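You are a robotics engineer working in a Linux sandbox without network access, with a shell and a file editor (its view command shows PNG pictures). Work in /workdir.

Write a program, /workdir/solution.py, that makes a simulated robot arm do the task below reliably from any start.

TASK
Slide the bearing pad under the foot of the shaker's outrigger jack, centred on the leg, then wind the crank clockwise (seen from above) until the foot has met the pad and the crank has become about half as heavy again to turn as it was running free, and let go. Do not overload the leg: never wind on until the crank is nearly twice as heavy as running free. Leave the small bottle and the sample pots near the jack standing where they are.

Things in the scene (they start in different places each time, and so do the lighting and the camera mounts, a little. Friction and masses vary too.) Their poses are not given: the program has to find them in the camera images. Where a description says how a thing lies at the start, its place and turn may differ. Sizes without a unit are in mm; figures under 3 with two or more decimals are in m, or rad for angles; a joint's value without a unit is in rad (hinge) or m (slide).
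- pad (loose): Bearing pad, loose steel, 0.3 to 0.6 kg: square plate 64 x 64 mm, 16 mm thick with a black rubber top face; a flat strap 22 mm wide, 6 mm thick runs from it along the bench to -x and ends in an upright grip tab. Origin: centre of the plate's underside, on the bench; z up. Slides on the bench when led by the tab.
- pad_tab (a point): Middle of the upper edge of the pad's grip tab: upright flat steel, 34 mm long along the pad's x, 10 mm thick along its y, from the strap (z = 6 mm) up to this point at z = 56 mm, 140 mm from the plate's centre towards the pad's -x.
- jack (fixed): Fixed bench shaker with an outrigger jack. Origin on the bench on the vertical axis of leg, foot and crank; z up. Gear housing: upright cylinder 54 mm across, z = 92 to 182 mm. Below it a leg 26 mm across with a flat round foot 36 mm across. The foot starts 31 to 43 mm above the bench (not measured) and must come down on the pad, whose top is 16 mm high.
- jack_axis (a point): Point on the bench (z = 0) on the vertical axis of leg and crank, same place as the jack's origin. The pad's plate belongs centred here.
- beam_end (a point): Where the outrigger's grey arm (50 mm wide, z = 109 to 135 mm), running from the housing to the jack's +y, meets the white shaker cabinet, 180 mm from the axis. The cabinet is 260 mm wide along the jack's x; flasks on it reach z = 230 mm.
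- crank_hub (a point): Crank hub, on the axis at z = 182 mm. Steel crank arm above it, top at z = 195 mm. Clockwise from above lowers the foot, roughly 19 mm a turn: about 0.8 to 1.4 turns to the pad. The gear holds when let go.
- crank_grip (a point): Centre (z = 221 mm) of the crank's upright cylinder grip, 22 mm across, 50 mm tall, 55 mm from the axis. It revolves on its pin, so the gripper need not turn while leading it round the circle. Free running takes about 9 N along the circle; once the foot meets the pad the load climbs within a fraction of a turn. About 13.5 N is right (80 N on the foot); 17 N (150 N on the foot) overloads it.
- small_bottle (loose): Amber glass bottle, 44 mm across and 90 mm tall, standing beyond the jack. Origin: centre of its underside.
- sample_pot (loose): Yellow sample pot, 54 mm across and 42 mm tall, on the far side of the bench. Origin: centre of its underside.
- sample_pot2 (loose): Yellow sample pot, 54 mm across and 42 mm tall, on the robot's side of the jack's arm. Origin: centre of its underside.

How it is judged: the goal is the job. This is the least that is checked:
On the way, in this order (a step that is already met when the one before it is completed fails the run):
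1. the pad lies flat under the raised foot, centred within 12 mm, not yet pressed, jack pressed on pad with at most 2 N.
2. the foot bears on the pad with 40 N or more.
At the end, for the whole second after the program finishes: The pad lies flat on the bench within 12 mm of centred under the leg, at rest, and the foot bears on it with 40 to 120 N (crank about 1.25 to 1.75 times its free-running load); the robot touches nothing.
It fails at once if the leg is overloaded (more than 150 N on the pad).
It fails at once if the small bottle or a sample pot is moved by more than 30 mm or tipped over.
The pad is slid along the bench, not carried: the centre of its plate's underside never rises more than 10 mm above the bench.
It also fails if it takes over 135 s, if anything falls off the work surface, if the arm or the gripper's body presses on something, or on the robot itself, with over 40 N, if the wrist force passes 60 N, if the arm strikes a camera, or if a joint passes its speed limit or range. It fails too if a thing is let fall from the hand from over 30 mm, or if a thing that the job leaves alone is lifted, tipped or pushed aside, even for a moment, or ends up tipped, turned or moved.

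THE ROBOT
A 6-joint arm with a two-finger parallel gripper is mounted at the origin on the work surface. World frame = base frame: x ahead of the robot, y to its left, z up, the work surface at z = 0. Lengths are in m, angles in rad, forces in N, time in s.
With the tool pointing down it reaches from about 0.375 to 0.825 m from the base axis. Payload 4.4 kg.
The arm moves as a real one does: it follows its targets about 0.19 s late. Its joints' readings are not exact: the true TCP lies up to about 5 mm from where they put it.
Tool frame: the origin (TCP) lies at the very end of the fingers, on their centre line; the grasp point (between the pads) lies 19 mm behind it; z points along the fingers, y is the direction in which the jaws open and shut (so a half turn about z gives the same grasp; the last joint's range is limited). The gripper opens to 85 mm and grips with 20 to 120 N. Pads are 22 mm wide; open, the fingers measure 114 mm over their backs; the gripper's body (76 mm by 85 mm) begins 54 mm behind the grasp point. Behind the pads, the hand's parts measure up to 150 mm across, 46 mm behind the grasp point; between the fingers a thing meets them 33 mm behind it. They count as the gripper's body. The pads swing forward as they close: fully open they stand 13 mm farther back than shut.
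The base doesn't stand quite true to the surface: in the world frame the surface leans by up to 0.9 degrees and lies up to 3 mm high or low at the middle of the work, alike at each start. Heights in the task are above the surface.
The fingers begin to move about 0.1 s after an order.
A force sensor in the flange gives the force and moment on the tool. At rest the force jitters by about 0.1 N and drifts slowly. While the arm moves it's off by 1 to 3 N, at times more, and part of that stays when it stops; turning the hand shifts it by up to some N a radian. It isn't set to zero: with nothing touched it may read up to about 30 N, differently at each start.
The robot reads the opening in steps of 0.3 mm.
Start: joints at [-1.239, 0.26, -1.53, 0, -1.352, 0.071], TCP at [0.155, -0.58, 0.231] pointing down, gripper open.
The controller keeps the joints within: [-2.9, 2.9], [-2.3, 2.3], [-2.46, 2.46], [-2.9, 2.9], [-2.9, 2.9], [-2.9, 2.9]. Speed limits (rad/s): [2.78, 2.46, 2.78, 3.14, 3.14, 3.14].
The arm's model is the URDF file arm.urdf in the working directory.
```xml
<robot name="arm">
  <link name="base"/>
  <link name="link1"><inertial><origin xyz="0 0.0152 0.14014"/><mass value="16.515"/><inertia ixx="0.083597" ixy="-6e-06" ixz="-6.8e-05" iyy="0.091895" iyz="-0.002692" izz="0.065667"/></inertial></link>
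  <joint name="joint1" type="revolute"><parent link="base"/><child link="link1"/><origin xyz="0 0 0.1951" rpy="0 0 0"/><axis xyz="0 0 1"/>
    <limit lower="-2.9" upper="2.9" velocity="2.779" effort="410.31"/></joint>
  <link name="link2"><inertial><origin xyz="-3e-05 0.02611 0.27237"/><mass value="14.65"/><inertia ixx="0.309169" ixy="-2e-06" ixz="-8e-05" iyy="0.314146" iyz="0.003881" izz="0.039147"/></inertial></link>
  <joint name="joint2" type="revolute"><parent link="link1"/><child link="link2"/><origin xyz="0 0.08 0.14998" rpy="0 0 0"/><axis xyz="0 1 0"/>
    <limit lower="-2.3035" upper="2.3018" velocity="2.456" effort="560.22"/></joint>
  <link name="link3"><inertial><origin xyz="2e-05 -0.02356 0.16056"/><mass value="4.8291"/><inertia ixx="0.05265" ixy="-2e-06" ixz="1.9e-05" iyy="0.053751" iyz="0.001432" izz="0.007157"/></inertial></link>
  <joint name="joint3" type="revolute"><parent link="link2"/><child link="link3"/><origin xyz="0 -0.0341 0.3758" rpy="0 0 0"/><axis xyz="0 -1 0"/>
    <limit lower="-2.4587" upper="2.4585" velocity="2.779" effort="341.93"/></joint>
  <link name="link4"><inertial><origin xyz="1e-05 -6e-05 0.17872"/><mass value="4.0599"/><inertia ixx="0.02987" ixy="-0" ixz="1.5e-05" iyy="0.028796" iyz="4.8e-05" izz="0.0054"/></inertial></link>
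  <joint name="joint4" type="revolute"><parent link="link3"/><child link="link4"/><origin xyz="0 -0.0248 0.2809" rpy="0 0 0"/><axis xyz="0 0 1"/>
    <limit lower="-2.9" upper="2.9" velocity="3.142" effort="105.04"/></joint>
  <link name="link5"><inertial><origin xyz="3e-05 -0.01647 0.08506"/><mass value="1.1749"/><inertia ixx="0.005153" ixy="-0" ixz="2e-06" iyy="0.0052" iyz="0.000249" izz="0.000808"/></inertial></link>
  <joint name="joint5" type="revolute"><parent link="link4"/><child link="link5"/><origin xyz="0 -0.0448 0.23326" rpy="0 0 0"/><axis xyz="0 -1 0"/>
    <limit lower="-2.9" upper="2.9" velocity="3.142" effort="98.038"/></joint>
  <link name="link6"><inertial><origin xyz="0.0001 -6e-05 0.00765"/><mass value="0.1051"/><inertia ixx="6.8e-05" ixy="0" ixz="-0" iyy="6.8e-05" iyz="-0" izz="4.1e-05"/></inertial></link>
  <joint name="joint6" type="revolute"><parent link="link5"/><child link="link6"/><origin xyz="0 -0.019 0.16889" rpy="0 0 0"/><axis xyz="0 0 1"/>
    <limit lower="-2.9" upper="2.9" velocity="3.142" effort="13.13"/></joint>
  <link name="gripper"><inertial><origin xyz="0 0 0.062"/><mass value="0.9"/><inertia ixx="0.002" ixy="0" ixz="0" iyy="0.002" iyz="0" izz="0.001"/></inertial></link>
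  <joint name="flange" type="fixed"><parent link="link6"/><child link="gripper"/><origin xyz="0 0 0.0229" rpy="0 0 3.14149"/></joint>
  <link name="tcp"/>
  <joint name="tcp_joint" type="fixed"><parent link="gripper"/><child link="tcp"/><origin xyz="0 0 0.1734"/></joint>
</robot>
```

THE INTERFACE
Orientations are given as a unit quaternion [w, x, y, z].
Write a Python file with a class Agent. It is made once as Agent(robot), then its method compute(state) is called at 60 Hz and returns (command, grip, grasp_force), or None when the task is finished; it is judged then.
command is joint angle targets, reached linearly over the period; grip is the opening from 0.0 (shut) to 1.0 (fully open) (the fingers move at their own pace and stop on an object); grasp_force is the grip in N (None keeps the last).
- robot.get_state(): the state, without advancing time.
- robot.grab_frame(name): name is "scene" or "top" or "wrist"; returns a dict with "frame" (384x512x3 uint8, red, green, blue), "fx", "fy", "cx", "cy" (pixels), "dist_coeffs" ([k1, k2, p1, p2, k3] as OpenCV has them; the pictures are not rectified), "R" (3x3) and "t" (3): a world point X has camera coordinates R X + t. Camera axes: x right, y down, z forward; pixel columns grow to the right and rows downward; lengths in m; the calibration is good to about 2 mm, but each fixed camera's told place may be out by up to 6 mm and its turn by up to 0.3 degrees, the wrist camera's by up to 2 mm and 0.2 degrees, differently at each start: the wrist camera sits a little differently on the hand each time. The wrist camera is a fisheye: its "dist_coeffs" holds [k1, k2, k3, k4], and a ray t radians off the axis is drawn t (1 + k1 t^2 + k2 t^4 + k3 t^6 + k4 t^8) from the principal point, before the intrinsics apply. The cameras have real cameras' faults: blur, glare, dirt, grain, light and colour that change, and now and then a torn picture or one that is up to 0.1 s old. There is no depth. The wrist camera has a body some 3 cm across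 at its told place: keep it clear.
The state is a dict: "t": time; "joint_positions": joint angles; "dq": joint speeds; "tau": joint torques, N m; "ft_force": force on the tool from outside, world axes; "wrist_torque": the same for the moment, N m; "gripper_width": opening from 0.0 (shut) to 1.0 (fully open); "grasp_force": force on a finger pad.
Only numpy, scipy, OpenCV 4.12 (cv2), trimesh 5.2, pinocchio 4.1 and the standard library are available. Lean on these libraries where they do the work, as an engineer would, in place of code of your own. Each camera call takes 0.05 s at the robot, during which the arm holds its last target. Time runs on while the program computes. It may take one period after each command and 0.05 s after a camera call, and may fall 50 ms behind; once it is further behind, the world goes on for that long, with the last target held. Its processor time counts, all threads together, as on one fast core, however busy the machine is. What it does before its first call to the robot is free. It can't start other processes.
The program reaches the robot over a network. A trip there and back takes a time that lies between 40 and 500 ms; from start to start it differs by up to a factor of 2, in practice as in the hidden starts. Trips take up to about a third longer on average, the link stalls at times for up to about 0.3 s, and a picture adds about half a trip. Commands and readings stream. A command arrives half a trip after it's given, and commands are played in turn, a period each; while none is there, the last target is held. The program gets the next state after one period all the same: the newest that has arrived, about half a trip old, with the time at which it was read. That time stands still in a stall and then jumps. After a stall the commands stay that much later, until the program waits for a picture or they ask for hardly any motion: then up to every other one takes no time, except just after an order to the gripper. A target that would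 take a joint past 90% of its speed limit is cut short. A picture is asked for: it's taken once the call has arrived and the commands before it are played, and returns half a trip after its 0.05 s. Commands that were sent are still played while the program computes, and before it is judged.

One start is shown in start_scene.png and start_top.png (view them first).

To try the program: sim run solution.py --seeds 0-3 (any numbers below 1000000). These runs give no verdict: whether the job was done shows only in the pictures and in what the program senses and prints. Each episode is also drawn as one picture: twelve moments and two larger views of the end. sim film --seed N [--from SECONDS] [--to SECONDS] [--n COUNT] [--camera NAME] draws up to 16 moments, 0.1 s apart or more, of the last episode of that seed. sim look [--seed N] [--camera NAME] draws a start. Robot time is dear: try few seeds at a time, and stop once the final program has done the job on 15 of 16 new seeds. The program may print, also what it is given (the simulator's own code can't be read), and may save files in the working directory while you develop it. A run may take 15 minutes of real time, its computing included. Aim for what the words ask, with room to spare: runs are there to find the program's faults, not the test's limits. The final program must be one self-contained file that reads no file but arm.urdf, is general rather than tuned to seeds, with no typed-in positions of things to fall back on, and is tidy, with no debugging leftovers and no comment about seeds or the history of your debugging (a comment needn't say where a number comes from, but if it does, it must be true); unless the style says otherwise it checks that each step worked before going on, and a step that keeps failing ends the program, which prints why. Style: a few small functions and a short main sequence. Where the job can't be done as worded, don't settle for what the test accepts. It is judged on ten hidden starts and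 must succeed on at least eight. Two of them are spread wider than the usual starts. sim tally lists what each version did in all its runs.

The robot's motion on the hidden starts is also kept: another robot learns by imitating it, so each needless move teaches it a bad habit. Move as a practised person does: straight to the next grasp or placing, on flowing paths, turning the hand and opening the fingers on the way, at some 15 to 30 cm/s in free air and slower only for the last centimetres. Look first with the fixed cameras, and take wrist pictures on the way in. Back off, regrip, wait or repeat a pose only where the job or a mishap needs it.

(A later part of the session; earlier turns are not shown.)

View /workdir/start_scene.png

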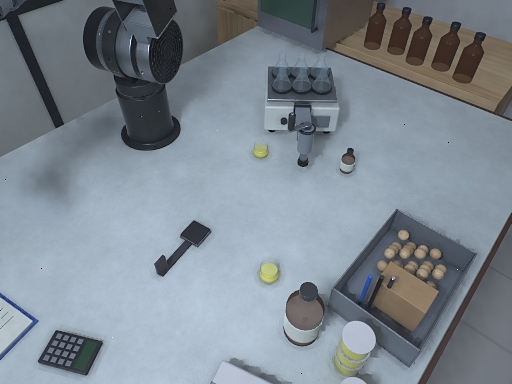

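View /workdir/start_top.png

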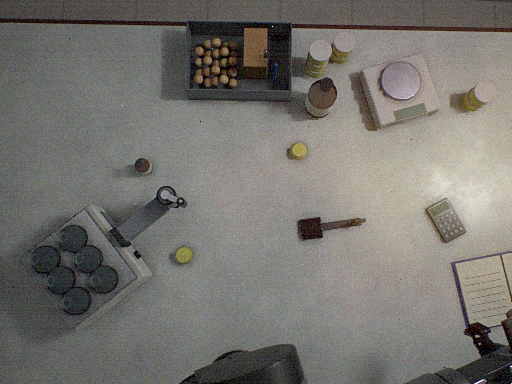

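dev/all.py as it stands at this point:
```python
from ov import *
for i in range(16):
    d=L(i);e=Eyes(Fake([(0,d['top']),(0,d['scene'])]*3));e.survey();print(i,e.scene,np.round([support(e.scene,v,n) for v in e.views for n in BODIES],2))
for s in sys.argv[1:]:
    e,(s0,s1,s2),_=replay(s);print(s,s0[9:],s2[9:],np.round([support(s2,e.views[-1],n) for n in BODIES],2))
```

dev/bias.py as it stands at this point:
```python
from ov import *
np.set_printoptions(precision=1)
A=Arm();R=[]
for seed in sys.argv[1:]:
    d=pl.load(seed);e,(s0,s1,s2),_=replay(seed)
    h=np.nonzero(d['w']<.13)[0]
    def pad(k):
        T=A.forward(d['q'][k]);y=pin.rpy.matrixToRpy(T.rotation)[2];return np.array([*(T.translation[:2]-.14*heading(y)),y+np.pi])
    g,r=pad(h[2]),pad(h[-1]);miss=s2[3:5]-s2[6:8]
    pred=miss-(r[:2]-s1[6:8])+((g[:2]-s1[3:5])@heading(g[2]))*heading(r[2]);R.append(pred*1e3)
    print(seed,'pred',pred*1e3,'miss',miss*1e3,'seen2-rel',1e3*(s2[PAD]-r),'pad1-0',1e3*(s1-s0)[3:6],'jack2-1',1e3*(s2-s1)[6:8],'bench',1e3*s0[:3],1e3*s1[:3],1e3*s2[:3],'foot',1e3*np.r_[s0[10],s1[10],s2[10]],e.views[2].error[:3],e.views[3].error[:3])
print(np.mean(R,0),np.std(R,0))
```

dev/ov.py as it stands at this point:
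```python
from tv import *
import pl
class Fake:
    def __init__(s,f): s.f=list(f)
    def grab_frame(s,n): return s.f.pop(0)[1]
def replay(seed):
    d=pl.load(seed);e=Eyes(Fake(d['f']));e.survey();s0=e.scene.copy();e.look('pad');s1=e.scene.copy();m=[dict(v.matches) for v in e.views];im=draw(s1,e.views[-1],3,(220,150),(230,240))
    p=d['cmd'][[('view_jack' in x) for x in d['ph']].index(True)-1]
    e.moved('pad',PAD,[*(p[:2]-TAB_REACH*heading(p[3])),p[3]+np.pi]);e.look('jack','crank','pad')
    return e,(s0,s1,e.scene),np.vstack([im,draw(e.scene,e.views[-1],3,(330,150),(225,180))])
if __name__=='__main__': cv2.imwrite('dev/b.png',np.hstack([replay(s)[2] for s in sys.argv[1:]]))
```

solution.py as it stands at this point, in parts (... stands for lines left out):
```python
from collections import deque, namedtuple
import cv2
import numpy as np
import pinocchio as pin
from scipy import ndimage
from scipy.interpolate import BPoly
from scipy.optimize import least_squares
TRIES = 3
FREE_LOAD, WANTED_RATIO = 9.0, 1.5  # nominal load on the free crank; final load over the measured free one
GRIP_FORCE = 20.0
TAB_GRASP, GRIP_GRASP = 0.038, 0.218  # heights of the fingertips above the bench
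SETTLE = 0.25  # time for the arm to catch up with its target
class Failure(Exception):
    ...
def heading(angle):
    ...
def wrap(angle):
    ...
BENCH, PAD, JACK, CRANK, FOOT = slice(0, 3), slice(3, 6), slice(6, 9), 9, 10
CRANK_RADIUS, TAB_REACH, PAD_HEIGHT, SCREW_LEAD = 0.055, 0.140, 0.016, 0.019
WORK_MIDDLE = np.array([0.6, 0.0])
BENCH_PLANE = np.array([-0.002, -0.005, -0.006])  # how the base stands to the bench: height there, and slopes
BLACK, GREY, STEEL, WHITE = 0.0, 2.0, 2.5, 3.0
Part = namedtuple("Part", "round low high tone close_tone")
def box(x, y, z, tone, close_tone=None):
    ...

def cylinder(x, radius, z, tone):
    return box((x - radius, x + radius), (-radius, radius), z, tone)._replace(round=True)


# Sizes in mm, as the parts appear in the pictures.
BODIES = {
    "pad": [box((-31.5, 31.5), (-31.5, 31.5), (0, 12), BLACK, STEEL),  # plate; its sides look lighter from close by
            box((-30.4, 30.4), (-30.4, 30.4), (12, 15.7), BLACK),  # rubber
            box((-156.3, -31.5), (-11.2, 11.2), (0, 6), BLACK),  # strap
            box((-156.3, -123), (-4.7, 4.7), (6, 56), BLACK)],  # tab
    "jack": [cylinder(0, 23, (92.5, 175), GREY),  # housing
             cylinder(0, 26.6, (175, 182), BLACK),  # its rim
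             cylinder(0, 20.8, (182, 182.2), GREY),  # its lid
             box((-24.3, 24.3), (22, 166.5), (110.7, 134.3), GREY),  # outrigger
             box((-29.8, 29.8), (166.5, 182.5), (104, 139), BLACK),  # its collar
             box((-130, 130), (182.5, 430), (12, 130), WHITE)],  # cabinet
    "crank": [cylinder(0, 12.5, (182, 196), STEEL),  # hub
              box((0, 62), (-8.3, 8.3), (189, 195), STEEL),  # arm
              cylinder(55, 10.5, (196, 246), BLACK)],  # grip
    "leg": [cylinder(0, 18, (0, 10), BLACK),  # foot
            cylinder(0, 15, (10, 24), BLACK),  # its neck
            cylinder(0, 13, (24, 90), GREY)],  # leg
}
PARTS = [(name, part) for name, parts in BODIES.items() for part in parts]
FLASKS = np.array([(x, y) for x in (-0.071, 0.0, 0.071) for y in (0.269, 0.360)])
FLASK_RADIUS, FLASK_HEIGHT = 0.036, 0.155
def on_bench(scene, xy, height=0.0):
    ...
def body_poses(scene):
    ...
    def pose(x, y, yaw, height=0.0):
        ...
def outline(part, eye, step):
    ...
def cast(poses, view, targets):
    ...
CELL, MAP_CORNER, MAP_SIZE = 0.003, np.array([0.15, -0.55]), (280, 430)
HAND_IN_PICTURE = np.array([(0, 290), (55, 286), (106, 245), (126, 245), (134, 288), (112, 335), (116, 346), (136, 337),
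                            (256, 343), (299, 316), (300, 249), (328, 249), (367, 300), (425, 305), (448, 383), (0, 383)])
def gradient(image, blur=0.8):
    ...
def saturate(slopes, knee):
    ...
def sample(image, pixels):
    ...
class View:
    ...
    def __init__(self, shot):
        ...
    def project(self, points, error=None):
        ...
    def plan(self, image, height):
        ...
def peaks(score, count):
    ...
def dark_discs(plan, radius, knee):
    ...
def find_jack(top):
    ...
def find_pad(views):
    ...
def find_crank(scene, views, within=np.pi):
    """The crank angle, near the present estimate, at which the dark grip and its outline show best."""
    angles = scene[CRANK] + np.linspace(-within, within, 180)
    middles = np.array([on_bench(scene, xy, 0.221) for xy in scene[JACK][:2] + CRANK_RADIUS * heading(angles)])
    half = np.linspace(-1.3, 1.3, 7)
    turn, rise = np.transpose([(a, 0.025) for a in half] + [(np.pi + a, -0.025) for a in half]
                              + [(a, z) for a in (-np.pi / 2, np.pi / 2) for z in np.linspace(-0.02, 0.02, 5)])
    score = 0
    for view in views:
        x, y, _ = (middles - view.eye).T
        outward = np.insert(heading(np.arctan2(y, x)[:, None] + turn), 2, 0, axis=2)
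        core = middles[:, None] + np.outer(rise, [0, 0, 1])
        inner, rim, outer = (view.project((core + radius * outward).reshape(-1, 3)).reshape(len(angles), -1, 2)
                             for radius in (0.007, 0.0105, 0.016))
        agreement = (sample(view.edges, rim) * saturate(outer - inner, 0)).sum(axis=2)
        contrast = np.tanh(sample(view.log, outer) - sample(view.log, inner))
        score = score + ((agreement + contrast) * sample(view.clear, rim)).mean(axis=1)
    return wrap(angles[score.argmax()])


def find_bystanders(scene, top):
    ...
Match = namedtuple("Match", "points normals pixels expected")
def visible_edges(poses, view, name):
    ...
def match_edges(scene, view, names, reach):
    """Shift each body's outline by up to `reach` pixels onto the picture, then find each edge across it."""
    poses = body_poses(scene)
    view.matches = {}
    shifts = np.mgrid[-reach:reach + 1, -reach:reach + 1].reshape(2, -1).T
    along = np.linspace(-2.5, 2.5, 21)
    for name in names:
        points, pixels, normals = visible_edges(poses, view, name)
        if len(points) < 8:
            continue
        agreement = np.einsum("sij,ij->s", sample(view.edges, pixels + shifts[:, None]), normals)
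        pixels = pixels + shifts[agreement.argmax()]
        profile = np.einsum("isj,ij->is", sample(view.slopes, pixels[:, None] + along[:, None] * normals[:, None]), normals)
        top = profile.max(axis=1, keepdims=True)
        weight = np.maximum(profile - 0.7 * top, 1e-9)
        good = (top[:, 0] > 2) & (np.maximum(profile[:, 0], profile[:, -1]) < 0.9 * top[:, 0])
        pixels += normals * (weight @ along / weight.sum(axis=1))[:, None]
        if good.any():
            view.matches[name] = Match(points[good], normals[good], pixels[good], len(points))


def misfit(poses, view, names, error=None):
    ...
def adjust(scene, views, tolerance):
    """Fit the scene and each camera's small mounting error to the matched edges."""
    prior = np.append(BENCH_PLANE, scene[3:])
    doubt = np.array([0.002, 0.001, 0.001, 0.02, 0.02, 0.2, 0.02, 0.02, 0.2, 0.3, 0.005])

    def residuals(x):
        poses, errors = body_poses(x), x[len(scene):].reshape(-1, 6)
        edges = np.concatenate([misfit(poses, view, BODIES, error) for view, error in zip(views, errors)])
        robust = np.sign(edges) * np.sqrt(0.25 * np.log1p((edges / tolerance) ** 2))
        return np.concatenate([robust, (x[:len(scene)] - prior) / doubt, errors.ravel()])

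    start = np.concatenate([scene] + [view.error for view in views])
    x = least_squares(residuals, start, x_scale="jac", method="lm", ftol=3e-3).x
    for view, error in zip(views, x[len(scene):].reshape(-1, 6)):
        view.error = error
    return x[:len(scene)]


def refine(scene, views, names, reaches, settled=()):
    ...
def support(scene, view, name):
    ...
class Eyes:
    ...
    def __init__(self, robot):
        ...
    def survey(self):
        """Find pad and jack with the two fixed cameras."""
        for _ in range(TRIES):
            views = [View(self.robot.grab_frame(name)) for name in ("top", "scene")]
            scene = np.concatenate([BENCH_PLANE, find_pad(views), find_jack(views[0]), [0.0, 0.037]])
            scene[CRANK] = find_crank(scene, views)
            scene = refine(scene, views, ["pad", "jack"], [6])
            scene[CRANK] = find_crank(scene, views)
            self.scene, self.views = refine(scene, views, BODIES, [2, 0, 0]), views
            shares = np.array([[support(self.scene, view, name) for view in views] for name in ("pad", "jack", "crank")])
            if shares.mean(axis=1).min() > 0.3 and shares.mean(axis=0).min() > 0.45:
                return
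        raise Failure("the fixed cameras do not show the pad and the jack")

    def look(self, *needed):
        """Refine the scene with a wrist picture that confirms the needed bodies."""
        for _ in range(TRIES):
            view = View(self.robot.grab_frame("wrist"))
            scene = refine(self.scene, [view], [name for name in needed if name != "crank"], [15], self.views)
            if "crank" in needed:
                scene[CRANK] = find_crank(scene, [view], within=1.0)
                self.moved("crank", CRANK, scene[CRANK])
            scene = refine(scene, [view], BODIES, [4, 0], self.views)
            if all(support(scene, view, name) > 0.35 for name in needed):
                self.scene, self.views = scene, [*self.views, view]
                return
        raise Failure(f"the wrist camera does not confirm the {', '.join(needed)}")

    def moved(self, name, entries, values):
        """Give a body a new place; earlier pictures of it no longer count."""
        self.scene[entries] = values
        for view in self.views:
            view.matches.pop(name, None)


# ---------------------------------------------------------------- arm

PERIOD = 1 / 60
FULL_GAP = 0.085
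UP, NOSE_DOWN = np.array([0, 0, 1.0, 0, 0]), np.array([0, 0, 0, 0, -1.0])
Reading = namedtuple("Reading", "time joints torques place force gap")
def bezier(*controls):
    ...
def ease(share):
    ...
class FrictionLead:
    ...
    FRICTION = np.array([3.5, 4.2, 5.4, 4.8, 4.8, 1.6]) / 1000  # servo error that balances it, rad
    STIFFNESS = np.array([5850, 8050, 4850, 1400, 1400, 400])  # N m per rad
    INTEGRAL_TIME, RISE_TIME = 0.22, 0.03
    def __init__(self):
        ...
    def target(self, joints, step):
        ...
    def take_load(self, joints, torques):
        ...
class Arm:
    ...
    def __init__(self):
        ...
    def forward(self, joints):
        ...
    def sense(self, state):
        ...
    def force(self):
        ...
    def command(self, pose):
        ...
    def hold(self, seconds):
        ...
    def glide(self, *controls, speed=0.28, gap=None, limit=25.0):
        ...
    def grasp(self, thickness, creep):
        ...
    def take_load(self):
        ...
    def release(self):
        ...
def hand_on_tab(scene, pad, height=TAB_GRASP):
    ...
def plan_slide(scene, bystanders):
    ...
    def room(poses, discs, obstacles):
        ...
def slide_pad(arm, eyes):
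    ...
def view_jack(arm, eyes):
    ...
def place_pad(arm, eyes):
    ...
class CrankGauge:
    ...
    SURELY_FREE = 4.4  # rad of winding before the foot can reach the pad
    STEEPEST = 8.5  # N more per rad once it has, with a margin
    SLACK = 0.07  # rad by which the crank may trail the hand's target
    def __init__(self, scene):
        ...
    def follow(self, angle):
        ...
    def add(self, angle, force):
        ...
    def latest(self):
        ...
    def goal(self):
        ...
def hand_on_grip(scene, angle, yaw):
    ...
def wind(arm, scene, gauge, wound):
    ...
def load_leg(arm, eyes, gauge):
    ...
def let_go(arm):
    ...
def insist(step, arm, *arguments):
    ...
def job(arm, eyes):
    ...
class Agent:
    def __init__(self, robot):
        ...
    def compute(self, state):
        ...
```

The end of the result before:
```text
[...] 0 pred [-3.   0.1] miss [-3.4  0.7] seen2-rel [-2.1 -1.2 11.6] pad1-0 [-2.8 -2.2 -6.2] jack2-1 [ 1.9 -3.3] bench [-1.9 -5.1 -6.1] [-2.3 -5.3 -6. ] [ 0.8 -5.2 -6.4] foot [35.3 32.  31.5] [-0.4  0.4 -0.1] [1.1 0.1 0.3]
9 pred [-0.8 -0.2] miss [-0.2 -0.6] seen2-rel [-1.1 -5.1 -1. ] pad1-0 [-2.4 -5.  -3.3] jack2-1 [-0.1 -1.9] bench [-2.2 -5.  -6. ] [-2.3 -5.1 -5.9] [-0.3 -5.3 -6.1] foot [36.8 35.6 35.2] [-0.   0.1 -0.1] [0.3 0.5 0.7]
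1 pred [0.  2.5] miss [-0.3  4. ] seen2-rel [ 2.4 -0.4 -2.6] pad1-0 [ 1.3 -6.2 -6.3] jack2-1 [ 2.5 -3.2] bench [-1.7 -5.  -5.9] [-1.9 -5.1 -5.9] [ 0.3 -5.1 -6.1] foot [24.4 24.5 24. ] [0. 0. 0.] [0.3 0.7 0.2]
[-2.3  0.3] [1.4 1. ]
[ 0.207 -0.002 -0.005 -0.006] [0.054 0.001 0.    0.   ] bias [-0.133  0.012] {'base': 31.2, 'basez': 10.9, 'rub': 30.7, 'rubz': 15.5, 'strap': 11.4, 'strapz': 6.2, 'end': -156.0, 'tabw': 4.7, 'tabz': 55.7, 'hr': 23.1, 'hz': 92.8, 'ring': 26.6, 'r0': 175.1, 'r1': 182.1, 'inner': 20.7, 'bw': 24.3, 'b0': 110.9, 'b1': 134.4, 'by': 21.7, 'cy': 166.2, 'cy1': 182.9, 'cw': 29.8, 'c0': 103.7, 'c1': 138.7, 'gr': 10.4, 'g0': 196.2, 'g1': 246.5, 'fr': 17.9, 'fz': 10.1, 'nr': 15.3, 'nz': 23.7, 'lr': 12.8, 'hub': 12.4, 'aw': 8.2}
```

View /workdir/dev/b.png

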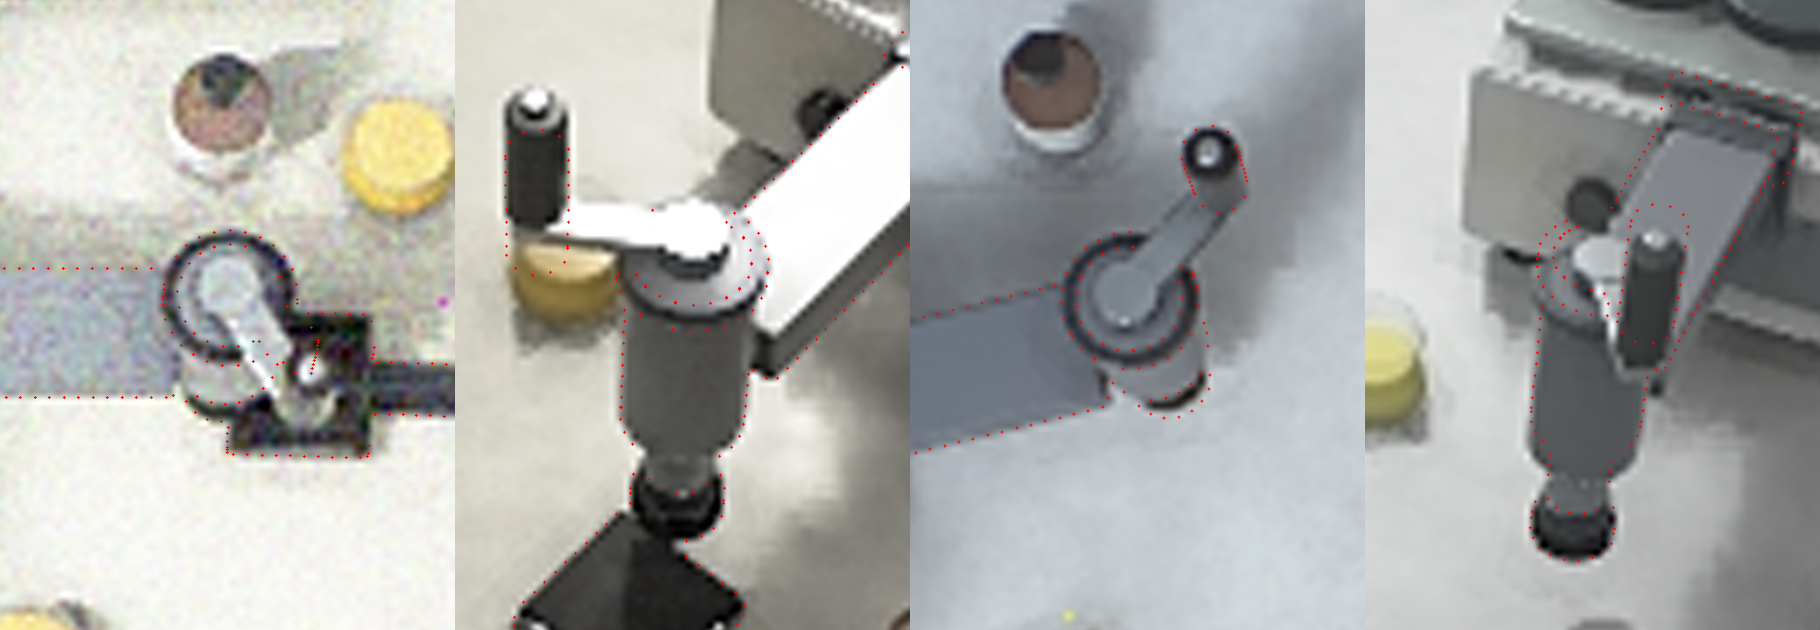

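```bash
cd /workdir; python - <<'E'
s=open('solution.py').read()
s=s.replace("[0.002, 0.001, 0.001, 0.02","[0.002, 0.002, 0.002, 0.02")
s=s.replace("(0, 12), BLACK, STEEL","(0, 11), BLACK, STEEL").replace("(-30.4, 30.4), (-30.4, 30.4), (12, 15.7)","(-30.7, 30.7), (-30.7, 30.7), (11, 15.6)").replace("-156.3","-156")
a=s.index('    """Shift each body');b=s.index("        profile =")
s=s[:a]+'''    """Shift the outlines, nearly alike, by up to `reach` pixels onto the picture; then find each edge across them."""
    poses = body_poses(scene)
    outlines = {name: edges for name in names if len((edges := visible_edges(poses, view, name))[0]) >= 12}
    shifts = np.mgrid[-reach:reach + 1, -reach:reach + 1].reshape(2, -1).T
    agreement = {name: np.einsum("sij,ij->s", sample(view.edges, pixels + shifts[:, None]), normals)
                 for name, (_, pixels, normals) in outlines.items()}
    shared = sum(ndimage.maximum_filter(a.reshape(2 * reach + 1, -1), 5).ravel() for a in agreement.values())
    along = np.linspace(-2.5, 2.5, 21)
    view.matches = {}
    for name, (points, pixels, normals) in outlines.items():
        pixels = pixels + shifts[(agreement[name] + 2 * shared).argmax()]
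'''+s[b:]
s=s.replace('''refine(scene, views, ["pad", "jack"], [6])''','''refine(scene, views, ["pad", "jack", "leg"], [7])''')
s=s.replace('''        score = score + ((agreement + contrast) * sample(view.clear, rim)).mean(axis=1)
''','''        pin_head = sample(view.log, view.project(middles + [0, 0, 0.027])[None])[0]
        glint = np.tanh(pin_head - sample(view.log, inner).mean(axis=1))
        score = score + ((agreement + contrast + 0.4 * glint[:, None]) * sample(view.clear, rim)).mean(axis=1)
''').replace("at which the dark grip and its outline show best","at which the dark grip with its bright pin shows best")
s=s.replace('''        for _ in range(TRIES):
            view = View''','''        for within in np.linspace(1.0, np.pi, TRIES):
            view = View''').replace('''within=1.0)
                self.moved("crank", CRANK, scene[CRANK])''','''within)
                self.forget("crank")''')
s=s.replace('''    def moved(self, name, entries, values):
        """Give a body a new place; earlier pictures of it no longer count."""
        self.scene[entries] = values
        for view in self.views:
            view.matches.pop(name, None)
''','''    def forget(self, name):
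        for view in self.views:
            view.matches.pop(name, None)

    def moved(self, name, entries, values):
        """Note where the hand has taken a body; earlier pictures of it no longer count."""
        self.scene[entries] = values
        self.forget(name)
''')
open('solution.py','w').write(s)
E
python dev/all.py 4 2 11 13 0 9 1; python dev/bias.py 4 2 11 13 0 9 1; sed -n '/^def plan_slide/,/^def view_jack/p' solution.py
```

```text
0 [-0.002 -0.005 -0.006  0.535 -0.063  2.195  0.561 -0.05  -0.378  2.922  0.035] [0.98 0.64 0.   0.   0.84 0.55 0.89 1.  ]
1 [-0.002 -0.005 -0.006  0.509 -0.042  2.207  0.618  0.118  0.219 -0.736  0.041] [0.98 0.77 0.9  0.   0.84 0.59 0.84 0.95]
2 [-0.002 -0.005 -0.006  0.503 -0.316  1.152  0.591  0.02  -0.329 -2.444  0.037] [0.99 0.75 0.83 0.   0.93 0.87 0.9  0.96]
3 [-0.002 -0.005 -0.006  0.485 -0.237  1.997  0.578  0.022  0.12   0.029  0.042] [0.96 0.76 0.73 0.   0.94 0.69 0.8  1.  ]
4 [-0.002 -0.005 -0.006  0.517 -0.162  2.234  0.571 -0.    -0.372 -2.518  0.036] [0.92 0.76 0.86 0.   0.99 0.92 1.   1.  ]
5 [-0.002 -0.005 -0.006  0.425 -0.199  1.239  0.557  0.046 -0.07   0.009  0.044] [0.98 0.7  0.93 0.   0.96 0.6  0.77 1.  ]
6 [-0.002 -0.005 -0.006  0.481 -0.172  1.934  0.588 -0.052 -0.13   2.494  0.031] [0.99 0.71 0.86 0.   0.99 0.88 1.   0.96]
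7 [-0.002 -0.005 -0.007  0.474 -0.158  1.737  0.567  0.19  -0.033 -0.933  0.04 ] [0.97 0.81 0.97 0.   0.98 0.71 0.88 1.  ]
8 [-0.003 -0.005 -0.006  0.533 -0.253  1.028  0.495  0.085  0.196 -3.003  0.032] [0.99 0.71 0.9  0.   0.9  0.8  0.9  1.  ]
9 [-0.002 -0.005 -0.006  0.683 -0.1    1.514  0.678 -0.064 -0.024 -2.623  0.037] [0.99 0.7  0.93 0.   0.79 0.67 0.86 1.  ]
10 [-0.002 -0.005 -0.006  0.457 -0.054  1.83   0.58  -0.023 -0.274 -2.032  0.039] [0.98 0.8  1.   0.   0.7  0.74 0.89 0.95]
11 [-0.003 -0.005 -0.006  0.518 -0.134  1.947  0.415 -0.007 -0.419 -0.724  0.043] [0.98 0.8  0.9  0.   1.   0.95 0.83 1.  ]
12 [-0.003 -0.005 -0.006  0.63  -0.076  1.902  0.543  0.041 -0.225 -1.333  0.04 ] [0.93 0.72 0.93 0.   0.93 0.86 0.91 1.  ]
13 [-0.002 -0.005 -0.006  0.6   -0.123  2.104  0.613 -0.006 -0.245 -0.264  0.043] [1.   0.64 0.97 0.   0.93 0.7  0.89 1.  ]
14 [-0.002 -0.005 -0.006  0.56  -0.177  1.759  0.506 -0.034  0.293 -1.993  0.036] [0.93 0.76 0.9  0.   0.99 0.85 1.   0.96]
15 [-0.002 -0.005 -0.006  0.485 -0.056  2.017  0.552  0.163 -0.262 -2.257  0.038] [0.92 0.65 1.   0.   0.99 0.91 0.97 0.91]
4 [-2.518  0.036] [-2.512  0.036] [0.73 0.82 0.76 0.  ]
2 [-2.444  0.037] [-2.476  0.037] [0.91 0.62 0.78 0.  ]
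11 [-0.724  0.043] [-0.716  0.043] [0.75 0.79 0.92 0.  ]
4 pred [-1.7  1. ] miss [-2.7  2.8] seen2-rel [ 2.2 -5.4  4.8] pad1-0 [ 2.3 -4.8  0.8] jack2-1 [ 1.6 -2.2] bench [-2.4 -5.2 -6.1] [-2.  -5.4 -6. ] [-1.8 -5.3 -7.2] foot [35.5 35.4 36.1] [0. 0. 0.] [ 0.4  0.5 -0.4]
2 pred [-3.4  0.3] miss [-4.3  2.9] seen2-rel [-3.1 -3.6 -1.3] pad1-0 [-0.5 -0.4 -5.8] jack2-1 [-0.2 -5. ] bench [-2.2 -5.1 -6.4] [-3.  -5.4 -6.2] [-2.9 -5.2 -6.1] foot [37.3 37.3 37.2] [0. 0. 0.] [ 0.1 -0.2  0.4]
11 pred [-3.5 -0.4] miss [-5.2  2.1] seen2-rel [-0.4 -5.6  3.2] pad1-0 [ 2.1 -0.2 -1.2] jack2-1 [ 1.5 -1.3] bench [-2.8 -5.3 -6.4] [-1.9 -5.5 -6.9] [-2.  -5.7 -7. ] foot [42.7 42.8 42.7] [-0.  0.  0.] [0.6 0.1 0.6]
def plan_slide(scene, bystanders):
    """Pad poses that shape the shortest slide to the axis with room around pad and hand."""
    start, axis = scene[PAD], scene[JACK][:2]
    beam = axis + np.outer(np.linspace(0, 0.18, 5), heading(scene[JACK][2] + np.pi / 2))
    jack = np.array([(*xy, 0.027) for xy in beam] + [(*(axis + CRANK_RADIUS * heading(scene[CRANK])), 0.011)])
    pad_discs = [(x - TAB_REACH, y, 0.02) for x in (-0.018, 0.018) for y in (-0.018, 0.018)]
    pad_discs += [(x, 0, 0.015) for x in (-0.09, -0.06, -0.03)] + [(0, y, 0.025) for y in (-0.04, 0, 0.04)]
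    hand_discs = [(0, 0, 0.05), (0, -0.05, 0.025), (0, 0.05, 0.025)]

    def room(poses, discs, obstacles):
        x, y, radius = np.transpose(discs)[:, :, None, None]
        centres = poses[:, :2] + x * heading(poses[:, 3]) + y * heading(poses[:, 3] + np.pi / 2)
        distance = np.linalg.norm(centres[:, :, None] - obstacles[:, :2], axis=-1)
        return (distance - radius - obstacles[:, 2]).min(axis=0)

    options = []
    first = hand_on_tab(scene, start)
    for turn in np.linspace(-0.9, 0.9, 13):
        last = hand_on_tab(scene, np.append(axis, start[2] + turn))
        for bow in np.linspace(-0.75, 0.75, 11):
            middle = (first + last) / 2 + bow * np.array([start[1] - axis[1], axis[0] - start[0], 0, 0, 0])
            poses = bezier(first, middle, last)(np.linspace(0, 1, 16))
            free = np.hstack([room(poses, pad_discs, bystanders), room(poses, hand_discs, jack)])
            reach = np.linalg.norm(poses[:, :2], axis=1)
            cost = np.linalg.norm(np.diff(poses[:, :2], axis=0), axis=1).sum() + 0.12 * abs(turn) + 0.1 * turn ** 2
            cost += 1500 * (np.maximum(0, np.minimum(free[0], 0.025) - free.min(axis=0)) ** 2).sum() + 30 * (np.maximum(0, abs(reach - 0.6) - 0.21) ** 2).sum()
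            options.append((cost, turn, bow, free.min(), middle, last))
    cost, turn, bow, free, middle, last = min(options, key=lambda option: option[0])
    print("slide", turn, bow, free)
    return middle, last


def slide_pad(arm, eyes):
    """Lead the pad to the axis, its tab eased up a little and its plate tipped onto the bench.

    The arm is too stiff to bear straight down on the tab; through the long strap the contact is soft.
    """
    above = hand_on_tab(eyes.scene, eyes.scene[PAD], 0.15) - 0.06 * NOSE_DOWN
    yield from arm.glide(above + max(0.0, arm.pose[2] - above[2]) * UP, above, gap=FULL_GAP)
    yield from arm.hold(SETTLE)
    eyes.look("pad")
    middle, last = plan_slide(eyes.scene, find_bystanders(eyes.scene, eyes.views[0]))
    tab = hand_on_tab(eyes.scene, eyes.scene[PAD]) - 0.003 * UP - 0.06 * NOSE_DOWN
    yield from arm.glide(tab + 0.07 * UP, tab, speed=0.2, gap=0.036)
    yield from arm.grasp(0.010, 0.006 * UP + 0.035 * NOSE_DOWN)
    try:
        yield from arm.glide(middle + 0.0035 * UP, last + 0.002 * UP, speed=0.15, limit=35.0)
    finally:
        eyes.moved("pad", PAD, [*(arm.pose[:2] - TAB_REACH * heading(arm.pose[3])), arm.pose[3] + np.pi])
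    yield from arm.hold(SETTLE)
    yield from arm.release()


def view_jack(arm, eyes):
Traceback (most recent call last):
  File "/workdir/dev/all.py", line 5, in <module>
    e,(s0,s1,s2),_=replay(s);print(s,s0[9:],s2[9:],np.round([support(s2,e.views[-1],n) for n in BODIES],2))
                   ~~~~~~^^^
  File "/workdir/dev/ov.py", line 9, in replay
    e.moved('pad',PAD,[*(p[:2]-TAB_REACH*heading(p[3])),p[3]+np.pi]);e.look('jack','crank','pad')
                                                                     ~~~~~~^^^^^^^^^^^^^^^^^^^^^^
  File "/workdir/solution.py", line 390, in look
    view = View(self.robot.grab_frame("wrist"))
                ~~~~~~~~~~~~~~~~~~~~~^^^^^^^^^
  File "/workdir/dev/ov.py", line 5, in grab_frame
    def grab_frame(s,n): return s.f.pop(0)[1]
                                ~~~~~~~^^^
IndexError: pop from empty list
Traceback (most recent call last):
  File "/workdir/dev/bias.py", line 5, in <module>
    d=pl.load(seed);e,(s0,s1,s2),_=replay(seed)
                                   ~~~~~~^^^^^^
  File "/workdir/dev/ov.py", line 9, in replay
    e.moved('pad',PAD,[*(p[:2]-TAB_REACH*heading(p[3])),p[3]+np.pi]);e.look('jack','crank','pad')
                                                                     ~~~~~~^^^^^^^^^^^^^^^^^^^^^^
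  File "/workdir/solution.py", line 390, in look
    view = View(self.robot.grab_frame("wrist"))
                ~~~~~~~~~~~~~~~~~~~~~^^^^^^^^^
  File "/workdir/dev/ov.py", line 5, in grab_frame
    def grab_frame(s,n): return s.f.pop(0)[1]
                                ~~~~~~~^^^
IndexError: pop from empty list
```

```bash
cd /workdir; cat > dev/dbg.py <<'E'
from ov import *
d=pl.load(sys.argv[1]);e=Eyes(Fake(d['f']));e.survey();e.look('pad')
p=d['cmd'][[('view_jack' in x) for x in d['ph']].index(True)-1]
e.moved('pad',PAD,[*(p[:2]-TAB_REACH*heading(p[3])),p[3]+np.pi]);v=View(d['f'][3][1]);s=e.scene;I=[]
def sh(): I.append(draw(s,v,3,(330,150),(225,180)));print(s,v.error,[round(support(s,v,n),2) for n in BODIES])
sh();s=refine(s,[v],['jack','pad'],[15],e.views);sh();s[CRANK]=find_crank(s,[v],1);e.forget('crank');sh();s=refine(s,[v],BODIES,[4,0],e.views);sh()
cv2.imwrite('dev/b.png',np.hstack(I))
E
python dev/dbg.py 13
```

View /workdir/dev/b.png

```text
[-0.002 -0.005 -0.007  0.609 -0.009  1.507  0.609 -0.009 -0.244 -0.262  0.043] [0. 0. 0. 0. 0. 0.] [0.0, 0.0, 0.0, 0.0]
[-0.002 -0.005 -0.006  0.605 -0.011  1.509  0.608 -0.01  -0.246 -0.249  0.043] [ 0.145  0.238 -0.031  0.261 -0.108  0.083] [np.float64(0.88), np.float64(0.15), 0.0, 0.0]
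[-0.002 -0.005 -0.006  0.605 -0.011  1.509  0.608 -0.01  -0.246  0.584  0.043] [ 0.145  0.238 -0.031  0.261 -0.108  0.083] [np.float64(0.88), np.float64(0.15), 0.0, 0.0]
[-0.003 -0.007 -0.005  0.606 -0.011  1.51   0.611 -0.011 -0.256  0.642  0.043] [-0.139  1.312  1.024  0.095 -0.225  0.004] [np.float64(0.91), np.float64(0.7), np.float64(0.32), 0.0]
```

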